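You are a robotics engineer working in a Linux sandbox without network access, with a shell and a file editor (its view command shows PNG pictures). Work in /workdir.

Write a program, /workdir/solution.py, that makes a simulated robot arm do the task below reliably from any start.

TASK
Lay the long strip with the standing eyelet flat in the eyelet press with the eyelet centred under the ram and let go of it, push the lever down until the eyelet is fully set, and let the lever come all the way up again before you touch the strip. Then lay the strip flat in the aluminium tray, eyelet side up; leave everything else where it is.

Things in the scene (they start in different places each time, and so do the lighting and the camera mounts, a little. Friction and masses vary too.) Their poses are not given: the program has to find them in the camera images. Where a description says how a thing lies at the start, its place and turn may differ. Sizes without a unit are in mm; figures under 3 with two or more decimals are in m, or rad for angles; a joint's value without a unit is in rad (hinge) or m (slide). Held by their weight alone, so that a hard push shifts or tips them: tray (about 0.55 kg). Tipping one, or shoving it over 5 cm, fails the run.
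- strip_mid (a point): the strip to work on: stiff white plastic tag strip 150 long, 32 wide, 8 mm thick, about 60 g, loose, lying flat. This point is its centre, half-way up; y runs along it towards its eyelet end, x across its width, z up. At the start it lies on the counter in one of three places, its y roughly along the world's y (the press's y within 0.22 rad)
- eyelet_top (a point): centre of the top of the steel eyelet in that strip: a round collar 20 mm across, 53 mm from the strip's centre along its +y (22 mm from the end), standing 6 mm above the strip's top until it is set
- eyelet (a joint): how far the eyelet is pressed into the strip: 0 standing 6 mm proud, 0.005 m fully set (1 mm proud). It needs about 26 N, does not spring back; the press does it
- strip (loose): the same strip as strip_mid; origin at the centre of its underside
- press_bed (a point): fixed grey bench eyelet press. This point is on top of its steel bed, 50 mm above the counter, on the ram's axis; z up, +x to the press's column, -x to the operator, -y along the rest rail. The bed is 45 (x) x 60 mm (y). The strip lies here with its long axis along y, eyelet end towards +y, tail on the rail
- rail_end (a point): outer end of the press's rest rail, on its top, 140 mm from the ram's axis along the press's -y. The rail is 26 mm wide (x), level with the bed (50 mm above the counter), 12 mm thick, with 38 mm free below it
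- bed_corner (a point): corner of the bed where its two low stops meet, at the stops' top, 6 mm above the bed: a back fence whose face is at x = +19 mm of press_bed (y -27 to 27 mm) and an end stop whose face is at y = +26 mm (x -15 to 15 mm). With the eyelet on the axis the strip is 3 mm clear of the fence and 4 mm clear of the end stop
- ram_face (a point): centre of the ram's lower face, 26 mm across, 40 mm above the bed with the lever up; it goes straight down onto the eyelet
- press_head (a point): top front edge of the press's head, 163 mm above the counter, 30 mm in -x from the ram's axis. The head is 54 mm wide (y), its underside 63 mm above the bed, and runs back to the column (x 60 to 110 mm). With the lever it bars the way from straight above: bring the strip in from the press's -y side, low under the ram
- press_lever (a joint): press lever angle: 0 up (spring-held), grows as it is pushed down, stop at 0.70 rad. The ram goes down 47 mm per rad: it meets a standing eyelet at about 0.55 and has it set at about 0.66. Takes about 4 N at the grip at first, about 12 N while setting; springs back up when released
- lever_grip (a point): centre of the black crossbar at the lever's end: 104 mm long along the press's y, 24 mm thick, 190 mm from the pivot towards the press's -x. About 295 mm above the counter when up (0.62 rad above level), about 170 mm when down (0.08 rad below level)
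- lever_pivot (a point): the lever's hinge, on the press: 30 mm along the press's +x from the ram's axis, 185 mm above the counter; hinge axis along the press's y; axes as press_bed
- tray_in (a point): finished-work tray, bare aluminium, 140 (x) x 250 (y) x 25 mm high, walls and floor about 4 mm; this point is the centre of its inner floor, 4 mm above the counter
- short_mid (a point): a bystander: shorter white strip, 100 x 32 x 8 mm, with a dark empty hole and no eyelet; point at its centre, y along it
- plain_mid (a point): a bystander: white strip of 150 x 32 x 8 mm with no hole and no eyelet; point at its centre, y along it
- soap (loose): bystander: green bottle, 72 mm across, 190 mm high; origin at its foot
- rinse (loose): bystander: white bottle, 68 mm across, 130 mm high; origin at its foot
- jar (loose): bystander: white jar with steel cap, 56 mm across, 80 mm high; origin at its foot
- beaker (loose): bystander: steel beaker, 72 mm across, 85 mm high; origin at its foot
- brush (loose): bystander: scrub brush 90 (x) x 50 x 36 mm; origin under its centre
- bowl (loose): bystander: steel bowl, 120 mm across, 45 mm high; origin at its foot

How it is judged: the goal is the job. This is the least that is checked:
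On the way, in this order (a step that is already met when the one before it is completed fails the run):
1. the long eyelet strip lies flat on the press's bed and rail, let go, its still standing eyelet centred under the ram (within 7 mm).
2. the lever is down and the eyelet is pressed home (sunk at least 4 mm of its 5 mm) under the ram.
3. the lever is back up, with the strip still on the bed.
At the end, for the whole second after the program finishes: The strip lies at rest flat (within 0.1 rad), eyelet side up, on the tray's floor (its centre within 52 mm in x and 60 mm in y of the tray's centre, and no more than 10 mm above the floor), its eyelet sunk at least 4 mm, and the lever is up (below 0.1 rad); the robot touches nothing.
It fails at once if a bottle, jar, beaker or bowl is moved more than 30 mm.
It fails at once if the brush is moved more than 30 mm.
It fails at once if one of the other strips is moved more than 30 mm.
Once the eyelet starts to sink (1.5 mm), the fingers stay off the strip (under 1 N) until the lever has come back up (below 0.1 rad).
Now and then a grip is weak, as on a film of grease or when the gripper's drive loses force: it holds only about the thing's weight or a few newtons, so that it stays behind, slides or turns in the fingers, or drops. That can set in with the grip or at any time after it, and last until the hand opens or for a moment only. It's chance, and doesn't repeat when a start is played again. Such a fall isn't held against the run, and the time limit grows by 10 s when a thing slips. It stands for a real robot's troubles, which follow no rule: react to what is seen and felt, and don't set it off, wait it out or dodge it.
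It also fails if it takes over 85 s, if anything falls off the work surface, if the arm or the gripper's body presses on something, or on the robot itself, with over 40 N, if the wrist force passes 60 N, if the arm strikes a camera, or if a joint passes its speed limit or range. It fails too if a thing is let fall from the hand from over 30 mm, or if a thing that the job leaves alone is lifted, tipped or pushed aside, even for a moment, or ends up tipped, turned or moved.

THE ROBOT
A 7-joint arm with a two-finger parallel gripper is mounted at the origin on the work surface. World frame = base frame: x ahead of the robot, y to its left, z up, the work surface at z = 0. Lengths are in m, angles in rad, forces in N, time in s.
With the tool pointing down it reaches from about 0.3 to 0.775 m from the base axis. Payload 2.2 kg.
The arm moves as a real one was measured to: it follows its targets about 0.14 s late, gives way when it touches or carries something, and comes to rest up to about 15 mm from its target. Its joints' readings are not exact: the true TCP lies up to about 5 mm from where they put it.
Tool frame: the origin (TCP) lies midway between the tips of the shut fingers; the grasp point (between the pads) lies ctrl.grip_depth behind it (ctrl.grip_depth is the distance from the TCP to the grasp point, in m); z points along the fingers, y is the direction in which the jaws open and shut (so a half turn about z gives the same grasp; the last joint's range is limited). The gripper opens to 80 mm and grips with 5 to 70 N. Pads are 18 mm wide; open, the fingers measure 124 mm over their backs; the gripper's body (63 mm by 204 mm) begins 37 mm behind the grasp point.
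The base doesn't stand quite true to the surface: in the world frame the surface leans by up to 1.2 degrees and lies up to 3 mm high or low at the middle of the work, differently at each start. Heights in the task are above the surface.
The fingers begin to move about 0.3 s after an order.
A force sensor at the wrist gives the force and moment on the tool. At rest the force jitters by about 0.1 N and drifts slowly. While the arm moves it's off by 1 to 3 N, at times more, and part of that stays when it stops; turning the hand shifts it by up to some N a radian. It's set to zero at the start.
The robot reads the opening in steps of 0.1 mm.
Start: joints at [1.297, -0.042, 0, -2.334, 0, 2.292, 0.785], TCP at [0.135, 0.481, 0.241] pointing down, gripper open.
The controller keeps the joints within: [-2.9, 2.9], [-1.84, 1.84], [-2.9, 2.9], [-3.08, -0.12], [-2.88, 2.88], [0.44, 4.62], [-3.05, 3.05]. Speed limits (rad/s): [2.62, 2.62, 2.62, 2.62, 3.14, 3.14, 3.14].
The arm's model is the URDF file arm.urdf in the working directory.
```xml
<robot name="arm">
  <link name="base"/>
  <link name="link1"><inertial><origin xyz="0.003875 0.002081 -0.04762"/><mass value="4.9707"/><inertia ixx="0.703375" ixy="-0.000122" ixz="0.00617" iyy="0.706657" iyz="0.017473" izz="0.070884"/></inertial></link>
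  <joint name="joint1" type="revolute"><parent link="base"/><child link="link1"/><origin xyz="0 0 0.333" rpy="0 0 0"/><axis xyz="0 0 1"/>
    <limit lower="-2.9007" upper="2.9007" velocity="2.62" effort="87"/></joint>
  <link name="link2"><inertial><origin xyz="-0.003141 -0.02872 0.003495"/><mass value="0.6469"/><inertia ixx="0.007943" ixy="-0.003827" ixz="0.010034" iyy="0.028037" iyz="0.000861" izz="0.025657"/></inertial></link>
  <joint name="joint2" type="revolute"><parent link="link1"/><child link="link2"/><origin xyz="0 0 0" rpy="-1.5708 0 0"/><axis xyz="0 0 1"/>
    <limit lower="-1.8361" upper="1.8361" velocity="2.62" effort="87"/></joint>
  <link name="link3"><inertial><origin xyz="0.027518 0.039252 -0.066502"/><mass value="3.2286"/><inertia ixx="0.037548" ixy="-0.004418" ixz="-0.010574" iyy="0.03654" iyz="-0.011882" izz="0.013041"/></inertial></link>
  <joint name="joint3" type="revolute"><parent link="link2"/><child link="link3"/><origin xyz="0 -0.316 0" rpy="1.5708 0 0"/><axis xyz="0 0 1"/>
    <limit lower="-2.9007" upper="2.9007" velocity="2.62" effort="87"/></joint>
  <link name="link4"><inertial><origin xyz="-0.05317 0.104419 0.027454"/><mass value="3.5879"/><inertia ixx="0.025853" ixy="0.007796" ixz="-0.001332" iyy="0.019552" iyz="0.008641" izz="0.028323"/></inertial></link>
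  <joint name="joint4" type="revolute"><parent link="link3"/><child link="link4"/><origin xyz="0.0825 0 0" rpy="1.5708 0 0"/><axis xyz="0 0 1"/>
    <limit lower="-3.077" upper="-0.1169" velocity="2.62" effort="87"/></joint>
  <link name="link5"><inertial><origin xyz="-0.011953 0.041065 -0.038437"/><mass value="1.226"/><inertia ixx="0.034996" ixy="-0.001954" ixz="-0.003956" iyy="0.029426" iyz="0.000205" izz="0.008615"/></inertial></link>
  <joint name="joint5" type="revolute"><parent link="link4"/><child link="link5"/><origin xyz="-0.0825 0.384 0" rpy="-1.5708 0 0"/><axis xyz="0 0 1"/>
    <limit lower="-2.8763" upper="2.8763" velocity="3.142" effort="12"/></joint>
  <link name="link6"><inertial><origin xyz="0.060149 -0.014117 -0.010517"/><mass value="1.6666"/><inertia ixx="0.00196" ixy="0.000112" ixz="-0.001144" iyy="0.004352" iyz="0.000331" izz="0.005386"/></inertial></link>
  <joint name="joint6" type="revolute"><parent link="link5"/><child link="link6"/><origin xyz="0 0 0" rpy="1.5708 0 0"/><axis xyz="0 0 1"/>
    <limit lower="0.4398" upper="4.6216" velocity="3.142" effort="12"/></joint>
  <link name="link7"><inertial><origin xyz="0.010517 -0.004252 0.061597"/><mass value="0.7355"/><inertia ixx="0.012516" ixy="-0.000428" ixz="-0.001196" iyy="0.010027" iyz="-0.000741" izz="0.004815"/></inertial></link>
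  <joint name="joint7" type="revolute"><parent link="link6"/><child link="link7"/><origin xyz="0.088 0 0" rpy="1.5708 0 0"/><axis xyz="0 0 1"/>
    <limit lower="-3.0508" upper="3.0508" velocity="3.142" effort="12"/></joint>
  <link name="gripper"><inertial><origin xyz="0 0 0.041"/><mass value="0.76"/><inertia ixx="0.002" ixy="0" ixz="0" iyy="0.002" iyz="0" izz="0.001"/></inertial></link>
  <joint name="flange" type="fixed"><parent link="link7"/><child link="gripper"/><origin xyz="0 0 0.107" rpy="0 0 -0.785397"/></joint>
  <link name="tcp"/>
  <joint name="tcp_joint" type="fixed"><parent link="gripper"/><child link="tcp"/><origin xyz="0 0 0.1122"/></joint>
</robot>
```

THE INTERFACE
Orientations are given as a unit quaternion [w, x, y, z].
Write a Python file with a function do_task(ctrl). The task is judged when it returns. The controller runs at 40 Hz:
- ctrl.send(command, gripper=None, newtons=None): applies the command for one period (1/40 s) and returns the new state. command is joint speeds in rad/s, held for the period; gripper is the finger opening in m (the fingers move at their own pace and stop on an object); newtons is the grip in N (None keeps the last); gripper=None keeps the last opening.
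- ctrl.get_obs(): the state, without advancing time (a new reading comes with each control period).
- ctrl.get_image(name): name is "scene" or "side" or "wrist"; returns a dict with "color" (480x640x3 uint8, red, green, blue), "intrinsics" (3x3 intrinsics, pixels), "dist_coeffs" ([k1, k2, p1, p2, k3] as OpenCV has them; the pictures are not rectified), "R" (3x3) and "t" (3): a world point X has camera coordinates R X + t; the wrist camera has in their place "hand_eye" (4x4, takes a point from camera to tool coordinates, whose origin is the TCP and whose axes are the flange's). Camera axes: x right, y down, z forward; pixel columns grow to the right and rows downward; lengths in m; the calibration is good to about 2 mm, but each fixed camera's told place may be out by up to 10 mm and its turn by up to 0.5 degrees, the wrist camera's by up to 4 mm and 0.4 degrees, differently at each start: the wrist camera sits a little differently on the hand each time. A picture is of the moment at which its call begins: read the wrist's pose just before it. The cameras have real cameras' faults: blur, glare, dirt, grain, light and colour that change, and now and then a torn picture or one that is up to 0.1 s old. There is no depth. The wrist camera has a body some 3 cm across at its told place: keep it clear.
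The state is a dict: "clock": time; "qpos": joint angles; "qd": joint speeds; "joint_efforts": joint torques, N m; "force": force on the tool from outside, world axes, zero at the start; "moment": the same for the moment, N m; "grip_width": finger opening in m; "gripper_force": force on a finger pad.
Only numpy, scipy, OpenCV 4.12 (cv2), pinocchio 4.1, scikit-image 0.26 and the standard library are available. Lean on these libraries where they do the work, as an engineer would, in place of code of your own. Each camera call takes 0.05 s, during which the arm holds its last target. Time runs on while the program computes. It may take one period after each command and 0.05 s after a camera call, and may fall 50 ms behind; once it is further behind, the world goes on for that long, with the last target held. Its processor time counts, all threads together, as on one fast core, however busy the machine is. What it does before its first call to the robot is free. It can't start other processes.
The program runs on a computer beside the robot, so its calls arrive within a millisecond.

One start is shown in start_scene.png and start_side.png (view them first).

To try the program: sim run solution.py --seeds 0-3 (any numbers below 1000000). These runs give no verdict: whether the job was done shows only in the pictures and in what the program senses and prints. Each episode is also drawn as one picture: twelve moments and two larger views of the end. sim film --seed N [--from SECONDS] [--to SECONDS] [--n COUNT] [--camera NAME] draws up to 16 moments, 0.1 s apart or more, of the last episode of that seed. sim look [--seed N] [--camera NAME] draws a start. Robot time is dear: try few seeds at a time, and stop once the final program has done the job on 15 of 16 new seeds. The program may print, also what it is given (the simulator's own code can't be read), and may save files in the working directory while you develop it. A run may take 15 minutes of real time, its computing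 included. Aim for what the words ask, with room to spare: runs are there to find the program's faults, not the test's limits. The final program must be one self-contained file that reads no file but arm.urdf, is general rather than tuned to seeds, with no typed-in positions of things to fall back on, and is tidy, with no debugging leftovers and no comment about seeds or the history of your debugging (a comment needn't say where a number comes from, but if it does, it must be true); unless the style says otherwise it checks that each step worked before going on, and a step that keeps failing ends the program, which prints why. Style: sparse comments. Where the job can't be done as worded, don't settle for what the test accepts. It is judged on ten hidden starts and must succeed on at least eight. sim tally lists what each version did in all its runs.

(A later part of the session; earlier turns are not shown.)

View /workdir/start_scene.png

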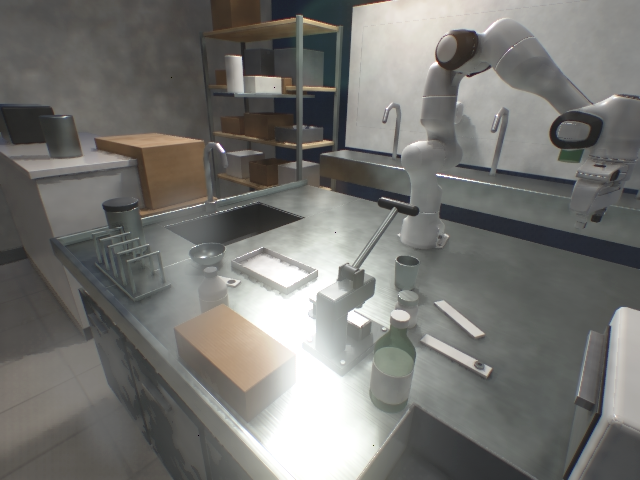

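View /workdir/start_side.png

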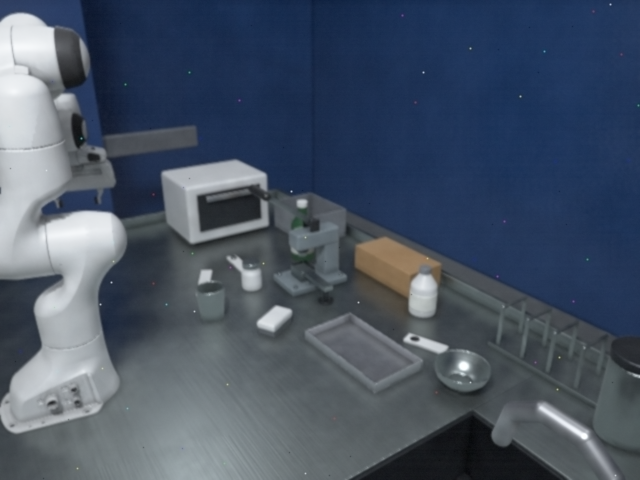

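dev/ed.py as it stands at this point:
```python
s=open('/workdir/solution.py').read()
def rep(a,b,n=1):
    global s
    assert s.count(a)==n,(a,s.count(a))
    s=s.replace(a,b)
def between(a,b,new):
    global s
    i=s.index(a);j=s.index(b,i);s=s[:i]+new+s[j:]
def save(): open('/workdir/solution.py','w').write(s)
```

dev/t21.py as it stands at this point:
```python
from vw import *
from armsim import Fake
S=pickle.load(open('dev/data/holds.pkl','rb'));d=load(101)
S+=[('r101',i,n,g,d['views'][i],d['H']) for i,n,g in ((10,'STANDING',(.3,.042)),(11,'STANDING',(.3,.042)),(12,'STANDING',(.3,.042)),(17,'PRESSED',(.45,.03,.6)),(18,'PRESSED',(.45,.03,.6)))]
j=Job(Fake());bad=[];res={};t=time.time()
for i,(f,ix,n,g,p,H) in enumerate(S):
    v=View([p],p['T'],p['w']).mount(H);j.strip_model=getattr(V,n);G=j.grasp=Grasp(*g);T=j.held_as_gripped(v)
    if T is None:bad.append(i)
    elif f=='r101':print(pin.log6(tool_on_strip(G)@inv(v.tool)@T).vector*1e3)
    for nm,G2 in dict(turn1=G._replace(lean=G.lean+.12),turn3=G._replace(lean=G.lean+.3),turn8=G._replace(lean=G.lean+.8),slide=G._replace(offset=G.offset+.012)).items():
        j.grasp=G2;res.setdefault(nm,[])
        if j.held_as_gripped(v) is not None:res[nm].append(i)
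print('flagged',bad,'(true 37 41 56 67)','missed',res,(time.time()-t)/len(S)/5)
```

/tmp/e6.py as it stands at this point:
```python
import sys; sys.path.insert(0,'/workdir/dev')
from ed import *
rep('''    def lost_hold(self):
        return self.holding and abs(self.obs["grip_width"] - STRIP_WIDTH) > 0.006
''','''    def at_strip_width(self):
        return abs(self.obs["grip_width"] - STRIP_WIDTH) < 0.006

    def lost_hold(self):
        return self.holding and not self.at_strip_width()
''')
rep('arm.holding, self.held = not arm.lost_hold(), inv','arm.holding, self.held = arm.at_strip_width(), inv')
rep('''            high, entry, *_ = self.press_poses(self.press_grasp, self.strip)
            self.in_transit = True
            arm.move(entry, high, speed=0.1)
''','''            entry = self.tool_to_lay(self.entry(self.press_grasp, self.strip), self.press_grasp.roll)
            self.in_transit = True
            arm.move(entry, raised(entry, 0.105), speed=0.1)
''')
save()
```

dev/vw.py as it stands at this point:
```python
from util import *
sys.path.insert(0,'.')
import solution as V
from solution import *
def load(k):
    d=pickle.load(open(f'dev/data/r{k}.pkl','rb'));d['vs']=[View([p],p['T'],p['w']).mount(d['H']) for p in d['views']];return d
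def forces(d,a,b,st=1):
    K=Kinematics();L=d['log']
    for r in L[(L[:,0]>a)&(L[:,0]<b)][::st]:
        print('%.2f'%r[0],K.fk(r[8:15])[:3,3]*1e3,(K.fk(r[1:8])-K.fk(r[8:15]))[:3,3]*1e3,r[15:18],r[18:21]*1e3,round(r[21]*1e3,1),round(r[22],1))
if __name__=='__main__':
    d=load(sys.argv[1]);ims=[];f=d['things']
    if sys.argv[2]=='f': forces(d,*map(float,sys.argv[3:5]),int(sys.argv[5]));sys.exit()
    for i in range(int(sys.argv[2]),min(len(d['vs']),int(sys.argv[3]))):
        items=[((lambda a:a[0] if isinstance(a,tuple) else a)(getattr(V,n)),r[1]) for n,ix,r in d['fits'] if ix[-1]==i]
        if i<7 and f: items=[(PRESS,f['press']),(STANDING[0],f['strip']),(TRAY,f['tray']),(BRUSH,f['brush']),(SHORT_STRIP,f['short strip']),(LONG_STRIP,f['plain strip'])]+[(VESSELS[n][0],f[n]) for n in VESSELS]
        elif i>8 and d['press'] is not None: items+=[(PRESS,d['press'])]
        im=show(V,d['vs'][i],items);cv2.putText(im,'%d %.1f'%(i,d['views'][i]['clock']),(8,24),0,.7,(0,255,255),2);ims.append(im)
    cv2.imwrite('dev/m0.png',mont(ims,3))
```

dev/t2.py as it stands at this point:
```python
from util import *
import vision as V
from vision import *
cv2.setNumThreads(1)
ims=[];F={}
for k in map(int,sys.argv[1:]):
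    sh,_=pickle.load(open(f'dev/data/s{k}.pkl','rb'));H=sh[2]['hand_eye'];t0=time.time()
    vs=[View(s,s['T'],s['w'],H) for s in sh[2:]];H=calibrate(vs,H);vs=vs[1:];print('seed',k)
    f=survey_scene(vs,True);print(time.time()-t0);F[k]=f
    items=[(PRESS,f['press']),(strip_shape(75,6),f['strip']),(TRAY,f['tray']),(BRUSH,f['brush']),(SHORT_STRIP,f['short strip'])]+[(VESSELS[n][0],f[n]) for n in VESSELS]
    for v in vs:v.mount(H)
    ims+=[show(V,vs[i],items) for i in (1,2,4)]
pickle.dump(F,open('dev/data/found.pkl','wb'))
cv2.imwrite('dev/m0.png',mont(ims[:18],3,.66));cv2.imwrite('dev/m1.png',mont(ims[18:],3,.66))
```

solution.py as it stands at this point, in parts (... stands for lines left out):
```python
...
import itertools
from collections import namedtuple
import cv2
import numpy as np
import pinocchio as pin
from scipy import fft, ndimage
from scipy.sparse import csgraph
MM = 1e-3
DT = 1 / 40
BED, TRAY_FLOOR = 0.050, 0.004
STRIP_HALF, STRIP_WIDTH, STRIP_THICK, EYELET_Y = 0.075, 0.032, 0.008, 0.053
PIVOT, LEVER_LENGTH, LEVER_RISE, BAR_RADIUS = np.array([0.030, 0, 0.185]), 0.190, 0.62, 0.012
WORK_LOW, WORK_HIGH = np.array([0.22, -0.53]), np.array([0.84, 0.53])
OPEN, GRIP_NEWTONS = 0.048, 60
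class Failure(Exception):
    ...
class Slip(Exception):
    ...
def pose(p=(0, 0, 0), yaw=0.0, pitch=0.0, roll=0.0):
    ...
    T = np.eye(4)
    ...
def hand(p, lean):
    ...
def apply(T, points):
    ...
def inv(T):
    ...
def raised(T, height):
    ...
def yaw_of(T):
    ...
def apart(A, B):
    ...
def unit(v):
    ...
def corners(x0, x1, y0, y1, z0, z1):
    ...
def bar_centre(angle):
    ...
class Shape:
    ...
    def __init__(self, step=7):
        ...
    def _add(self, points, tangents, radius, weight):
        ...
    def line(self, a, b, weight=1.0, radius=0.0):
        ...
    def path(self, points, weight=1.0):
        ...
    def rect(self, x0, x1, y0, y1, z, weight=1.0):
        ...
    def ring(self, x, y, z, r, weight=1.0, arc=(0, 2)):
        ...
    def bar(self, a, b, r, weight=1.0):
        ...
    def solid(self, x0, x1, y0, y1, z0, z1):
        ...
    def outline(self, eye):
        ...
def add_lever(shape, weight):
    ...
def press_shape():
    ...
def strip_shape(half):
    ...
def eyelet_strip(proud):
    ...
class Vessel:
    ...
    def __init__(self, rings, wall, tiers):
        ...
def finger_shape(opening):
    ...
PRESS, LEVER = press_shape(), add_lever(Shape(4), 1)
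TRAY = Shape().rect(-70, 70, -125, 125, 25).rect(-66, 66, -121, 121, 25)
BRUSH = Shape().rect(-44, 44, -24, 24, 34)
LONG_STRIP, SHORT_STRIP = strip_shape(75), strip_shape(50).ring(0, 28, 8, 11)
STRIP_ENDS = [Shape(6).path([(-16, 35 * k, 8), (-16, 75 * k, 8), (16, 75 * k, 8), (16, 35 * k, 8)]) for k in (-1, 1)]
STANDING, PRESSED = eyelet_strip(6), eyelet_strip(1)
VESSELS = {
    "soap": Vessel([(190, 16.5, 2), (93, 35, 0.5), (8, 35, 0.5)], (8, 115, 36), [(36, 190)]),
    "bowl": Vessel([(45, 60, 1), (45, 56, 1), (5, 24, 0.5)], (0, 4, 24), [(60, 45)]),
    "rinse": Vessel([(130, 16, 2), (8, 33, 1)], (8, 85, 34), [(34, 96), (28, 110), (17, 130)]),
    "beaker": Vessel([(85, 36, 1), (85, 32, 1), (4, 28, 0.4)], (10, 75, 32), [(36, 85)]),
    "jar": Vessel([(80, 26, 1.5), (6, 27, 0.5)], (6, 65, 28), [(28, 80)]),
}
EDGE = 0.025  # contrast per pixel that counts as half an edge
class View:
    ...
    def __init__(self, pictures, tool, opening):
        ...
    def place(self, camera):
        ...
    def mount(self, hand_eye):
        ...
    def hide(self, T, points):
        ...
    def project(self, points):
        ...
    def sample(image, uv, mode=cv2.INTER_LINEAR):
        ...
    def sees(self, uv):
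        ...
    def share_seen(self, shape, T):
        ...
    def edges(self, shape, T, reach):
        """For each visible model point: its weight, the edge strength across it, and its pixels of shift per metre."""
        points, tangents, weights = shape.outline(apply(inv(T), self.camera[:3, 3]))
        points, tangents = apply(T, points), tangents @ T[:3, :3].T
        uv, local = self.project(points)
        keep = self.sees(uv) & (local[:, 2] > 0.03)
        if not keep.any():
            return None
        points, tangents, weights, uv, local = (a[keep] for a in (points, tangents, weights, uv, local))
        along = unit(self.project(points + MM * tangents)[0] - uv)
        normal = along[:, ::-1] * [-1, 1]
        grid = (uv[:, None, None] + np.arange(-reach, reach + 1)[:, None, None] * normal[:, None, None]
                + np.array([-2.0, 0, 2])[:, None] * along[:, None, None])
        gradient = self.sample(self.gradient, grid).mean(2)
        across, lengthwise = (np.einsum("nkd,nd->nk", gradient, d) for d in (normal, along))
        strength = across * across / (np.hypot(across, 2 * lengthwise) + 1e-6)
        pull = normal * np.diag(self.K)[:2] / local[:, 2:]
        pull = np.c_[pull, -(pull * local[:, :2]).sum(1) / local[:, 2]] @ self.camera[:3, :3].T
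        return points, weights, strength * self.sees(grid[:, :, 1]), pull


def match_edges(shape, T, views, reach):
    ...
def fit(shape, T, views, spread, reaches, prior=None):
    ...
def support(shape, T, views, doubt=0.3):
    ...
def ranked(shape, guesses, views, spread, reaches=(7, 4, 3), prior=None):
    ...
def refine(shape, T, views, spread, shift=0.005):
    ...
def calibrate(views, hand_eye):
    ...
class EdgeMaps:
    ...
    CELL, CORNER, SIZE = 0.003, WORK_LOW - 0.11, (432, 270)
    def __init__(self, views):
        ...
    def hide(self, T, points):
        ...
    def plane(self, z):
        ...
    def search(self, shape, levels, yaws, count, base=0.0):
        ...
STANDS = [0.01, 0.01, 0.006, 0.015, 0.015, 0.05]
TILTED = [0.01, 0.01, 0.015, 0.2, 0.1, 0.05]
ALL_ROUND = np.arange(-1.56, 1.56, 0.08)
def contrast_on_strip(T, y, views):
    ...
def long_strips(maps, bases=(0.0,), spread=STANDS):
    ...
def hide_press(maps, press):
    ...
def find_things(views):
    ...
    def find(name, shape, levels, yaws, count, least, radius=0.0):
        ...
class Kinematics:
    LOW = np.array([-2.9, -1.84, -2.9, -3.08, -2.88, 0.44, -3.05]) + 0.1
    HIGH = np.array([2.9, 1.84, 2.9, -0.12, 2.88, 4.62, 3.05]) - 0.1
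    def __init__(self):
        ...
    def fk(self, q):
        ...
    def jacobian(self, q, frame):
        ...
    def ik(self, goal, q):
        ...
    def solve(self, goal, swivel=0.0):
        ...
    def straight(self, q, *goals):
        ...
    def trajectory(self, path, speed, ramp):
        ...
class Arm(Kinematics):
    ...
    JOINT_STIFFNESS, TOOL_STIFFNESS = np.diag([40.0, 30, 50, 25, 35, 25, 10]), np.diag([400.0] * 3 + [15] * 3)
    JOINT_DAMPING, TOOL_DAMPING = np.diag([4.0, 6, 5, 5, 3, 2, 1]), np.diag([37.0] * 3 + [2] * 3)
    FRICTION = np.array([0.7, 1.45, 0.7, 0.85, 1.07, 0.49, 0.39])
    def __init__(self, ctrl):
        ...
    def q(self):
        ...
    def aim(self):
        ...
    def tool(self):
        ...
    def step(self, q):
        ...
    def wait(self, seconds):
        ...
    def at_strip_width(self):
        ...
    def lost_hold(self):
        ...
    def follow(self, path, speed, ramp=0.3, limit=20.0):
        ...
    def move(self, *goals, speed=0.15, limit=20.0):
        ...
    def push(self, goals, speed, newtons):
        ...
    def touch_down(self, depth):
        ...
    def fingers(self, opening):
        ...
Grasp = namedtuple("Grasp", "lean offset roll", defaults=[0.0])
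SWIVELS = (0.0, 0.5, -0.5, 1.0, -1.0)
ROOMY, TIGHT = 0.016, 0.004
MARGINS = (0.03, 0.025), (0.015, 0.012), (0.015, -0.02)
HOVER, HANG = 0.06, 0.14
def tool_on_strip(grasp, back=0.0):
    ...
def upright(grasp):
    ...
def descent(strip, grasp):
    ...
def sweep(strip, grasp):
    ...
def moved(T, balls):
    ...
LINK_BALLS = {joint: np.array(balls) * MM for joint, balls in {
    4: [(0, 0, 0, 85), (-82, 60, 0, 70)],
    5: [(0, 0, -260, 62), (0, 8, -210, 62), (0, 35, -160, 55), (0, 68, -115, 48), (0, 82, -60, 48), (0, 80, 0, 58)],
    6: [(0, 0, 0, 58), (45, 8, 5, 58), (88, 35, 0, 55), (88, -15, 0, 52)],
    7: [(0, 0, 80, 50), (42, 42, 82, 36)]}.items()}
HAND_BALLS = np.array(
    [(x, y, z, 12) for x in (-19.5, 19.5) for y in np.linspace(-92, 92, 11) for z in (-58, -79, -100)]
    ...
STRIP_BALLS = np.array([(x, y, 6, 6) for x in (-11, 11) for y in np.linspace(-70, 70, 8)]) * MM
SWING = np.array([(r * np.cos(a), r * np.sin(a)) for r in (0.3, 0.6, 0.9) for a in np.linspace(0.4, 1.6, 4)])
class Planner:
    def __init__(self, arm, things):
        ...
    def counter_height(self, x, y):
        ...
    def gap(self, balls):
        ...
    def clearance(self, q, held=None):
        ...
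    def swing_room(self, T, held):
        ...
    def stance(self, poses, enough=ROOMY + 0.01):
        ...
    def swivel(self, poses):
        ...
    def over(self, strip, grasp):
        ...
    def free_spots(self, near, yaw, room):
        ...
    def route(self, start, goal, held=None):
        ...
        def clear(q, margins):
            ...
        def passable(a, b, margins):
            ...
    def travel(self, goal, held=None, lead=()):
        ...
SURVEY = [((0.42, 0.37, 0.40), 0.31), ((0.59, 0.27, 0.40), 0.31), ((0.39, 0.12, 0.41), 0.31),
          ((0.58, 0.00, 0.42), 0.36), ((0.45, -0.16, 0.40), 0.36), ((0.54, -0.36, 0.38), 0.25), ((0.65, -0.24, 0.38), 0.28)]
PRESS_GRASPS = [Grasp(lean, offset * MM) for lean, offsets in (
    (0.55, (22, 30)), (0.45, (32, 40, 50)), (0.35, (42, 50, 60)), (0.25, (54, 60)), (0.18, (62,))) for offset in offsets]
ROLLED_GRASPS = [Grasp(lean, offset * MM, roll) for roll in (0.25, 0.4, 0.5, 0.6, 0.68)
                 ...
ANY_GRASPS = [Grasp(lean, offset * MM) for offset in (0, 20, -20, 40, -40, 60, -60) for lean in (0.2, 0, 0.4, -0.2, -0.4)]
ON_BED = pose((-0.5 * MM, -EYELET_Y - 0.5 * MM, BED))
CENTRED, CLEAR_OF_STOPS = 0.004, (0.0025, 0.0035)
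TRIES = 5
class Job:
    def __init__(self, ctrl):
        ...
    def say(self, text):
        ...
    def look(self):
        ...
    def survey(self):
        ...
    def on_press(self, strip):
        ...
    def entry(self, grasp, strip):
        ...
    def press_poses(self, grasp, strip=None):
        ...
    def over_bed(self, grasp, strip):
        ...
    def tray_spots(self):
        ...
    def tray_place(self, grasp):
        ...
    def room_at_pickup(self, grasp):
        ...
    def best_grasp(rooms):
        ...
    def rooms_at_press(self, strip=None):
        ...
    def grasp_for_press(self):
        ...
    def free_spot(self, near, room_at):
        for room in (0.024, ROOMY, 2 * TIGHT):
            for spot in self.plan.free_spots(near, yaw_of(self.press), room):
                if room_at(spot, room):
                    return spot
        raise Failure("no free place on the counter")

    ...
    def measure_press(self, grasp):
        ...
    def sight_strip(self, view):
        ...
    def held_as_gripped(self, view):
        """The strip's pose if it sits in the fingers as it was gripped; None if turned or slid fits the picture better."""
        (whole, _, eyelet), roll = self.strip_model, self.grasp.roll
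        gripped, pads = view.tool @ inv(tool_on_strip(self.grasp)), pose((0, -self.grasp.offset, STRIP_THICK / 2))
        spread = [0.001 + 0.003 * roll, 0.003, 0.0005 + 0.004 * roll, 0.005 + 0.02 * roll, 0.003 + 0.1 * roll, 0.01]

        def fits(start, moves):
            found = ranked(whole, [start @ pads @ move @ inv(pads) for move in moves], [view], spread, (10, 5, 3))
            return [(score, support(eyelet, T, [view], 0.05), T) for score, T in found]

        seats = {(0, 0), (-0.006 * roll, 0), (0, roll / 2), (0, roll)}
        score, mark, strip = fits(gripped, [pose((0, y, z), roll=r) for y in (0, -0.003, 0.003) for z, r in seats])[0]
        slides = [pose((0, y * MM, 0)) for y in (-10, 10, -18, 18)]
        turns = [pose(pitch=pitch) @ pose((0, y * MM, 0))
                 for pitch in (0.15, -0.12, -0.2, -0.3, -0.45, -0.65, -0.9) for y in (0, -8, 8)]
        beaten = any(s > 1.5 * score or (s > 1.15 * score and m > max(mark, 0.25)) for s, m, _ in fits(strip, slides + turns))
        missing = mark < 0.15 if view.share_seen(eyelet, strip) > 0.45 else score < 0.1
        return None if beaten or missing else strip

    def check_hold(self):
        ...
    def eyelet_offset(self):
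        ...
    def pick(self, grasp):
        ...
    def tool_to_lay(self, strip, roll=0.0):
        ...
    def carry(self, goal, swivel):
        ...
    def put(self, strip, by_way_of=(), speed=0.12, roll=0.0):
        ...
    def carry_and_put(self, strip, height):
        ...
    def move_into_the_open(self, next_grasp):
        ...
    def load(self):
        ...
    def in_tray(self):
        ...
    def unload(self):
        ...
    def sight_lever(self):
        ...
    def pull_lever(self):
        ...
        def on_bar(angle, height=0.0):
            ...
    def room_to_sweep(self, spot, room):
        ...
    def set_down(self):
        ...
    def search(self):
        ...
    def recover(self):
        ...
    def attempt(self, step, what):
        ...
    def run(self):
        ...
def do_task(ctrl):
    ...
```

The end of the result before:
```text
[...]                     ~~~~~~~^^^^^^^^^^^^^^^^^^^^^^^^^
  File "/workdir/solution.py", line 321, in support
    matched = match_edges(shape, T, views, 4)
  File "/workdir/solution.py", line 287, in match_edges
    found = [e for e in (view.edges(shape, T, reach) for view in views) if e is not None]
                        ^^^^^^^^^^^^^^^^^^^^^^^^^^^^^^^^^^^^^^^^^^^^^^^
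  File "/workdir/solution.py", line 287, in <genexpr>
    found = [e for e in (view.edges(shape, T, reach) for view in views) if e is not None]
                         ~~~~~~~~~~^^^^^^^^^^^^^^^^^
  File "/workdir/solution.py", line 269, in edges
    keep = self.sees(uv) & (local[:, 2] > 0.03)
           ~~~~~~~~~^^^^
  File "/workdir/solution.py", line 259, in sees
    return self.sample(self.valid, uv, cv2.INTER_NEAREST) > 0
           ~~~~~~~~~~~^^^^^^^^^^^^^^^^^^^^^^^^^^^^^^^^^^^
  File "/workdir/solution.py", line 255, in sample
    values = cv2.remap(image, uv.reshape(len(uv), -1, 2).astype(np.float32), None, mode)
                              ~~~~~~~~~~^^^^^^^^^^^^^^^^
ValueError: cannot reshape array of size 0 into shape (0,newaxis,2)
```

```bash
cd /workdir && cat > /tmp/e8.py <<'P'
import sys; sys.path.insert(0,'/workdir/dev')
from ed import *
rep('''        points, tangents = apply(T, points), tangents @ T[:3, :3].T
        uv, local = self.project(points)
        keep = self.sees(uv) & (local[:, 2] > 0.03)
        if not keep.any():
            return None
''','''        if not len(points):
            return None
        points, tangents = apply(T, points), tangents @ T[:3, :3].T
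        uv, local = self.project(points)
        keep = self.sees(uv) & (local[:, 2] > 0.03)
        if not keep.any():
            return None
''')
save()
P
python3 /tmp/e8.py; python3 dev/t21.py; grep -n "hold\|moved\|left" dev/last.txt | cut -c1-120 | head -60;  python3 dev/vw.py 100 f 39 42.5 4; python3 dev/vw.py 100 9 18; cp dev/m0.png dev/m1.png;  python3 dev/vw.py 103 16 22; python3 -c "
import cv2,numpy as np
cv2.imwrite('dev/m0.png',cv2.resize(np.vstack([cv2.imread('dev/m1.png'),cv2.imread('dev/m0.png')]),None,fx=.75,fy=.75,interpolation=cv2.INTER_AREA))"
```

View /workdir/dev/m0.png

```text
[-0.   0.4 -0.1  0.1 -0.2  6. ]
[-0.2  0.2 -0.1  0.2 -0.2  5.3]
[ 0.   0.2 -0.2  0.1 -0.1  4.8]
[  0.5   2.2  -6.5   7.  -24.3  -5.4]
[ 0.4  2.  -5.2 -3.5 43.8 -2.4]
flagged [37, 41, 56, 63, 67] (true 37 41 56 67) missed {'turn1': [0, 1, 2, 3, 4, 5, 6, 7, 8, 9, 12, 13, 14, 29, 30, 31, 33, 36, 41, 50, 51, 52, 53, 56, 57, 58, 59, 60, 62, 63, 64, 65, 68, 69, 70, 71, 72], 'turn3': [0, 1, 2, 5, 6, 20, 29, 30, 37, 42, 49, 59, 63], 'turn8': [], 'slide': [0, 3, 4, 10, 11, 17, 18, 24, 25, 34, 35, 36, 45, 46, 48, 64, 65, 66, 68, 70, 72]} 0.08328059405496677
10:                marks 0.22        hold 10 0.21 [-0.3 -2.   0.   0.  -0.1  2. ]
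11:                marks 0.52        hold 10 0.38 [   0.4   11.7    0.4 -120.1   -0.2   -1.2]
12:                marks 0.22        hold 11 0.21 [-0.3 -2.   0.   0.  -0.1  2. ]
13:                marks 0.52        hold 11 0.38 [   0.4   11.7    0.4 -120.1   -0.2   -1.1]
14:     19.9 s  the strip has moved in the fingers
18:                marks 0.46        hold 13 0.33 [ 0.1  0.4 -0.5 -2.8  0.1  1.2]
19:                marks 0.31        hold 13 0.27 [  -0.3    9.6    0.8 -119.3   -0.2   -1.3]
21:                marks 0.45        hold 14 0.31 [ 0.2  0.4 -0.4 -2.7 -0.1 -0.2]
22:                marks 0.38        hold 14 0.28 [  -0.1    9.5    0.7 -119.5    0.1    4.1]
25:                marks 0.59        hold 16 0.41 [-0.  -0.9 -0.3 -2.4 -0.2 -0.7]
26:                marks 0.32        hold 16 0.31 [   0.    19.2   -2.6 -119.7   -0.3   -4.1]
28:     40.8 s  the strip left the fingers
32:                marks 0.56        hold 20 0.4 [ 0.2 -0.4 -0.3 -2.  -0.2 -3.3]
33:                marks 0.30        hold 20 0.31 [  -0.    19.1   -2.5 -119.7   -0.4   -5.5]
35:                marks 0.65        hold 21 0.46 [ 0.  -0.5 -0.4 -3.2 -0.1 -9.4]
36:                marks 0.31        hold 21 0.36 [-0.2 19.  -0.2 -0.6 -0.2 -3. ]
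37:                marks 0.62        hold 22 0.47 [ 0.1 -0.6 -0.4 -2.7 -0.2 -7. ]
38:                marks 0.33        hold 22 0.34 [  -0.    19.5   -2.6 -119.4   -0.4   -5.3]
46:                marks 0.76        hold 27 0.53 [ 0.1  0.7 -0.2  0.3 -0.2 -3.8]
47:                marks 0.05        hold 27 0.36 [-0.  28.6 -0.1  0.2 -0.2 -0.4]
49:                marks 0.66        hold 28 0.44 [-0.1  0.8 -0.2 -0.4  0.  -7.5]
50:                marks 0.09        hold 28 0.28 [-0.2 27.7 -0.2 -0.4 -0.1 -1.4]
63:                marks 0.00        hold 10 0.2 [ 0.4 -3.  -0.  -0.2  0.  -4.3]
64:                marks 0.07        hold 10 0.22 [  -0.7   10.    -5.9 -119.9   -0.2   -2.9]
66:                marks 0.00        hold 11 0.17 [-0.1 -3.  -0.  -0.  -0.   0.7]
67:                marks 0.10        hold 11 0.19 [   0.3    8.6   -5.8 -119.9   -0.5   -9.6]
68:                marks 0.00        hold 12 0.2 [ 0.2 -3.  -0.1 -0.  -0.  -1. ]
69:                marks 0.08        hold 12 0.19 [  -0.6    9.5   -5.8 -120.     0.1    1.7]
77:                marks 0.56        hold 17 0.43 [ 0.1  0.4 -0.4 -1.4 -0.1 -4.3]
78:                marks 0.10        hold 17 0.33 [-0.  19.3 -0.3 -0.6 -0.1 -1.8]
80:                marks 0.07        hold 18 0.13 [-1.  -0.  -0.1  0.  -0.1  3.3]
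81:                marks 0.62        hold 18 0.38 [   0.6   10.9  -10.9 -299.1   -0.6   -4. ]
82:                marks 0.07        hold 19 0.14 [-1.  -0.  -0.1 -0.  -0.1  2.7]
83:                marks 0.62        hold 19 0.38 [   0.6   10.9  -10.9 -299.1   -0.6   -4.1]
84:     43.6 s  the strip has moved in the fingers
39.02 [317.  230.9   7.5] [-0.1 -0.   0.4] [-1.2  0.8  0.9] [-459.1  413.6  152.8] 31.1 60.2
39.12 [317.  230.9   7.5] [-0.1 -0.1  0.4] [-0.9  0.9  0.7] [-471.7  402.   160. ] 31.1 60.1
39.23 [317.2 231.    8. ] [-0.2 -0.2  1.7] [-0.1  0.7 -3. ] [-893.7  236.2   27.9] 31.1 60.0
39.33 [317.9 230.6  12.5] [-0.9  0.2  4.3] [ 0.2  0.9 -3.1] [-899.6  200.1    8.4] 31.1 60.0
39.42 [318.  230.2  22.5] [-1.1  0.7  4.2] [-0.6 -0.3 -1.5] [-880.9  193.1   -3.5] 31.1 60.0
39.52 [317.3 230.7  33.9] [-0.4  0.1  2.8] [-0.8  0.3 -2.2] [-842.2  196.6   12.2] 31.1 60.0
39.62 [316.6 231.1  43.9] [ 0.4 -0.3  1. ] [ 0.2  0.8 -1.2] [-787.4  197.6   17.1] 31.1 60.0
39.73 [316.5 230.8  49. ] [ 0.4  0.  -1.1] [-0.4 -0.2 -1.1] [-829.7  209.7   19.8] 31.1 60.0
39.83 [316.1 230.6  48.4] [ 0.8  0.3 -0.4] [-0.4  0.8 -2.2] [-858.6  209.2   12.5] 31.1 60.0
39.92 [316.1 230.5  48.1] [ 0.9  0.3 -0.2] [ 0.   0.8 -2.3] [-852.9  206.4   20. ] 31.1 60.0
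40.52 [316.9 231.1  48.5] [ 0.  -0.3 -0.3] [ 0.   0.1 -1.2] [-777.7  181.9   14.5] 8.4 0.0
40.62 [317.1 230.9  48.7] [-0.1 -0.1  0.9] [ 0.1  0.3 -1.4] [-782.4  204.1   20.3] 1.0 0.0
40.73 [317.6 231.1  50.1] [-0.6 -0.3  0.3] [-0.1  1.  -1. ] [-709.8  163.2    6.7] 0.5 0.0
40.83 [317.5 231.   50.4] [-0.5 -0.2  0. ] [ 0.4  1.1 -0.9] [-761.   174.8   22.3] 0.5 0.0
40.92 [317.4 230.9  50.3] [-0.4 -0.2  0.1] [ 0.5  0.9 -1. ] [-760.2  169.2   11.8] 0.5 0.0
41.02 [317.4 230.9  50.3] [-0.4 -0.2  0.1] [ 0.6  0.8 -0.8] [-757.9  176.    17.1] 0.5 0.0
41.12 [317.4 230.9  50.3] [-0.4 -0.2  0.1] [ 0.5  0.9 -1. ] [-752.9  169.1   16.2] 0.5 0.0
41.28 [317.2 230.8  50.2] [-0.2 -0.2  0.5] [ 0.5  1.1 -1.1] [-755.   174.8   12.5] 0.5 0.0
41.38 [317.  230.   51.9] [ 0.8 -1.7  2.9] [ 0.3  1.  -2.8] [-762.2  219.9   38.4] 0.5 0.0
41.48 [318.3 224.9  61. ] [ 1.3 -4.   6.1] [-1.1 -0.2 -2.5] [-734.5  228.4   50. ] 0.5 0.0
41.58 [321.4 213.2  79.2] [-0.2 -4.6  6.6] [ 0.5  0.4 -0.5] [-751.5  129.4  -14.8] 4.5 0.0
41.68 [321.8 198.  100.1] [-0.5 -3.6  4.9] [ 0.6 -0.  -1.9] [-772.6  139.4  -16.9] 13.8 0.0
41.78 [320.7 185.1 119.2] [ 2.7 -0.2  5.4] [ 0.2 -1.4 -1.9] [-959.8  295.7   41.1] 23.7 0.0
41.88 [327.4 184.  141.9] [6.5 3.4 7.6] [ 1.3 -1.6 -2. ] [-1008.6   305.1    46.3] 33.7 0.0
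41.98 [343.7 194.  172.2] [7.4 4.7 9.6] [-1.9 -0.2 -1.5] [-929.5  194.2   23.4] 43.6 0.0
42.08 [361.9 204.9 207.1] [ 5.4  3.4 10.7] [-0.2 -0.9 -2.9] [-835.5   50.4  -21. ] 47.4 0.0
42.18 [375.9 209.5 242.3] [ 3.3  1.4 11.2] [ 0.2  3.  -1.7] [-847.9    4.5  -26.7] 48.0 0.0
42.28 [385.1 207.2 277.1] [ 2.  -1.1 10.4] [ 3.7  3.1 -1.1] [-815.   -36.7  -11.9] 48.0 0.0
42.38 [390.5 197.4 310.9] [ 1.2 -3.1  9. ] [ 0.9  2.  -0.7] [-734.6  -51.    -4. ] 48.0 0.0
42.48 [392.9 180.3 342.3] [ 0.7 -4.6  8.2] [ 1.1 -0.3 -0.1] [-662.9  -56.9    6.8] 48.0 0.0
```

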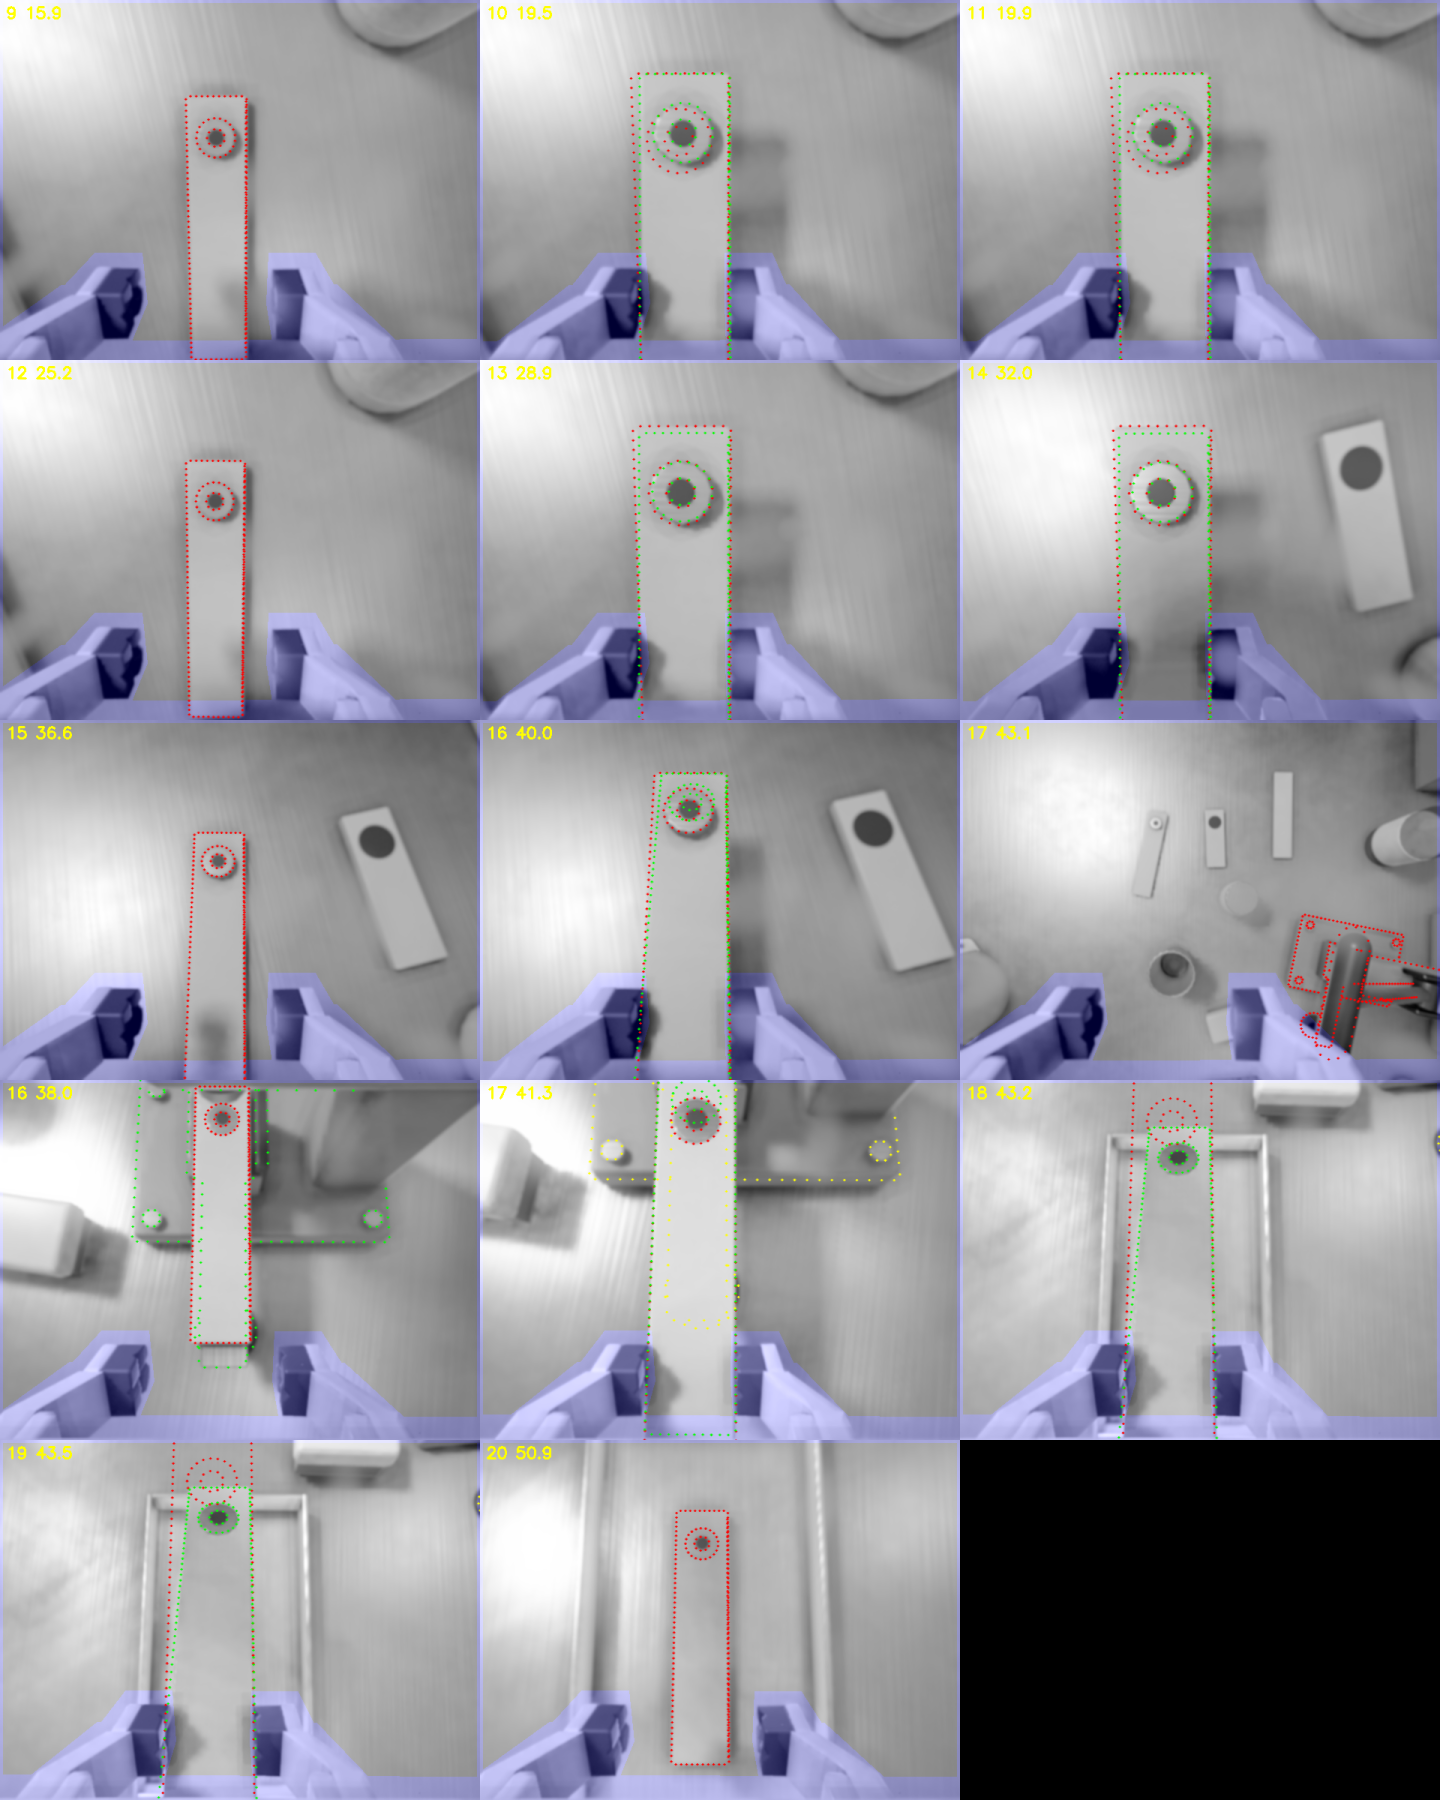

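```bash
cd /workdir && cat > /tmp/e9.py <<'P'
import sys; sys.path.insert(0,'/workdir/dev')
from ed import *
rep('''        seats = {(0, 0), (-0.006 * roll, 0), (0, roll / 2), (0, roll)}
        score, mark, strip = fits(gripped, [pose((0, y, z), roll=r) for y in (0, -0.003, 0.003) for z, r in seats])[0]
''','''        in_frame = view.share_seen(eyelet, gripped) > 0.45
        seats = itertools.product((0, -0.003, 0.003) if in_frame else (0,), {(0, 0), (-0.006 * roll, 0), (0, roll / 2), (0, roll)})
        score, mark, strip = fits(gripped, [pose((0, y, z), roll=r) for y, (z, r) in seats])[0]
''')
rep('''        missing = mark < 0.15 if view.share_seen(eyelet, strip) > 0.45 else score < 0.1
        return None if beaten or missing else strip
''','''        missing = mark < 0.15 if in_frame else score < 0.1
        return None if beaten or missing or abs((inv(gripped) @ strip)[1, 3]) > 0.007 else strip
''')
rep('''        for room in (0.024, ROOMY, 2 * TIGHT):
            for spot in self.plan.free_spots(near, yaw_of(self.press), room):
                if room_at(spot, room):
                    return spot
''','''        for room, within in (0.024, 0.25), (ROOMY, 0.3), (ROOMY, 1), (2 * TIGHT, 1):
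            for spot in self.plan.free_spots(near, yaw_of(self.press), room):
                if apart(spot, near) < within and room_at(spot, room):
                    return spot
''')
save()
P
python3 /tmp/e9.py; python3 dev/t21.py | tail -1; sed -n '/^    # -- after a slip/,$p' solution.py; python3 dev/vw.py 9 19 27; cp dev/m0.png dev/m1.png; python3 dev/vw.py 10 10 14; python3 -c "
import cv2,numpy as np
cv2.imwrite('dev/m0.png',cv2.resize(np.vstack([cv2.imread('dev/m1.png'),cv2.imread('dev/m0.png')]),None,fx=.75,fy=.75,interpolation=cv2.INTER_AREA))"
```

View /workdir/dev/m0.png

```text
flagged [37, 41, 56, 63, 67] (true 37 41 56 67) missed {'turn1': [0, 1, 2, 3, 4, 5, 6, 7, 8, 9, 12, 13, 14, 29, 30, 31, 33, 36, 41, 50, 51, 52, 53, 56, 57, 58, 59, 60, 62, 63, 64, 65, 68, 69, 70, 71, 72], 'turn3': [0, 1, 2, 3, 4, 5, 6, 20, 29, 30, 37, 42, 49, 59, 63], 'turn8': [], 'slide': [0, 3, 4, 10, 11, 34, 35, 45, 46, 48, 64, 66, 68, 72]} 0.08326614262306527
    # -- after a slip

    def room_to_sweep(self, spot, room):
        poses = sweep(spot, self.grasp)
        return (all(min(self.plan.gap(moved(T @ self.held, STRIP_BALLS)), self.plan.swing_room(T, self.held)) > room for T in poses)
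                and self.plan.stance(poses + descent(spot, self.grasp))[0] >= room)

    def set_down(self):
        """Lay down a strip that has turned or slid in the fingers: where it was, or else where there is room."""
        arm, grasp = self.arm, self.grasp
        arm.holding, self.held = arm.at_strip_width(), inv(tool_on_strip(grasp))
        if not self.in_transit and not self.on_press(self.strip):
            return self.put(self.strip, speed=0.05)
        if not self.in_transit:
            entry = self.tool_to_lay(self.entry(self.press_grasp, self.strip), self.press_grasp.roll)
            self.in_transit = True
            arm.move(entry, raised(entry, 0.105), speed=0.1)
        spots = [T for T in self.tray_spots() if self.strip_model is PRESSED and self.room_to_sweep(T, TIGHT)]
        spot = spots[0] if spots else self.free_spot(arm.aim, self.room_to_sweep)
        above, *arc = poses = sweep(spot, grasp)
        self.plan.travel(arm.solve(above, self.plan.swivel(poses)), self.held)
        self.strip, self.in_transit = spot, False
        self.put(spot, arc, 0.08)

    def search(self):
        """Look for a dropped strip from the survey's viewpoints, the nearest first."""
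        here, views = self.arm.aim, []
        for p, lean in sorted(SURVEY, key=lambda view: apart(pose(view[0]), here)):
            self.plan.travel(self.arm.solve(hand(p, lean)))
            views.append(self.look())
            maps = EdgeMaps(views)
            hide_press(maps, self.things["press"])
            for name, half in (("plain strip", 78), ("short strip", 53)):
                views[-1].hide(self.things[name], corners(-19, 19, -half, half, 0, 8))
            for spread in (STANDS, TILTED) if len(views) > 1 else ():
                strips = long_strips(maps, (0.0, 0.02, BED), spread)
                if strips and strips[0][0] > 1.5:
                    self.strip = strips[0][1]
                    self.say(f"found the strip at {self.strip[:3, 3].round(3)}")
                    return
        raise Failure("can't find the strip lying eyelet side up")

    def recover(self):
        arm, gripped = self.arm, self.held is not None
        if gripped:
            arm.fingers(0.0)
            if arm.obs["grip_width"] > 0.004:
                self.set_down()
        arm.holding, self.held = False, None
        if gripped and not self.in_transit:
            arm.move(raised(arm.aim, 0.015))
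            arm.fingers(OPEN)
            if not self.on_press(self.strip):
                arm.move(descent(self.strip, self.grasp)[0])
        else:
            arm.opening = OPEN
            self.search()

    def attempt(self, step, what):
        slipped = False
        for _ in range(TRIES):
            try:
                if slipped:
                    self.recover()
                slipped = False
                if step():
                    return
            except Slip as slip:
                self.say(str(slip))
                slipped = True
        if self.held is not None:
            self.set_down()
        raise Failure(f"couldn't {what} in {TRIES} tries")

    def run(self):
        self.survey()
        self.measure_press(self.grasp_for_press()[0])
        self.attempt(self.load, "centre the strip in the press")
        self.attempt(self.pull_lever, "push the lever home")
        self.strip_model = PRESSED
        self.attempt(self.unload, "lay the strip in the tray")
        self.say("done")


def do_task(ctrl):
    cv2.setNumThreads(1)
    job = Job(ctrl)
    try:
        job.run()
    except Failure as failure:
        job.say(f"stopped: {failure}")
```

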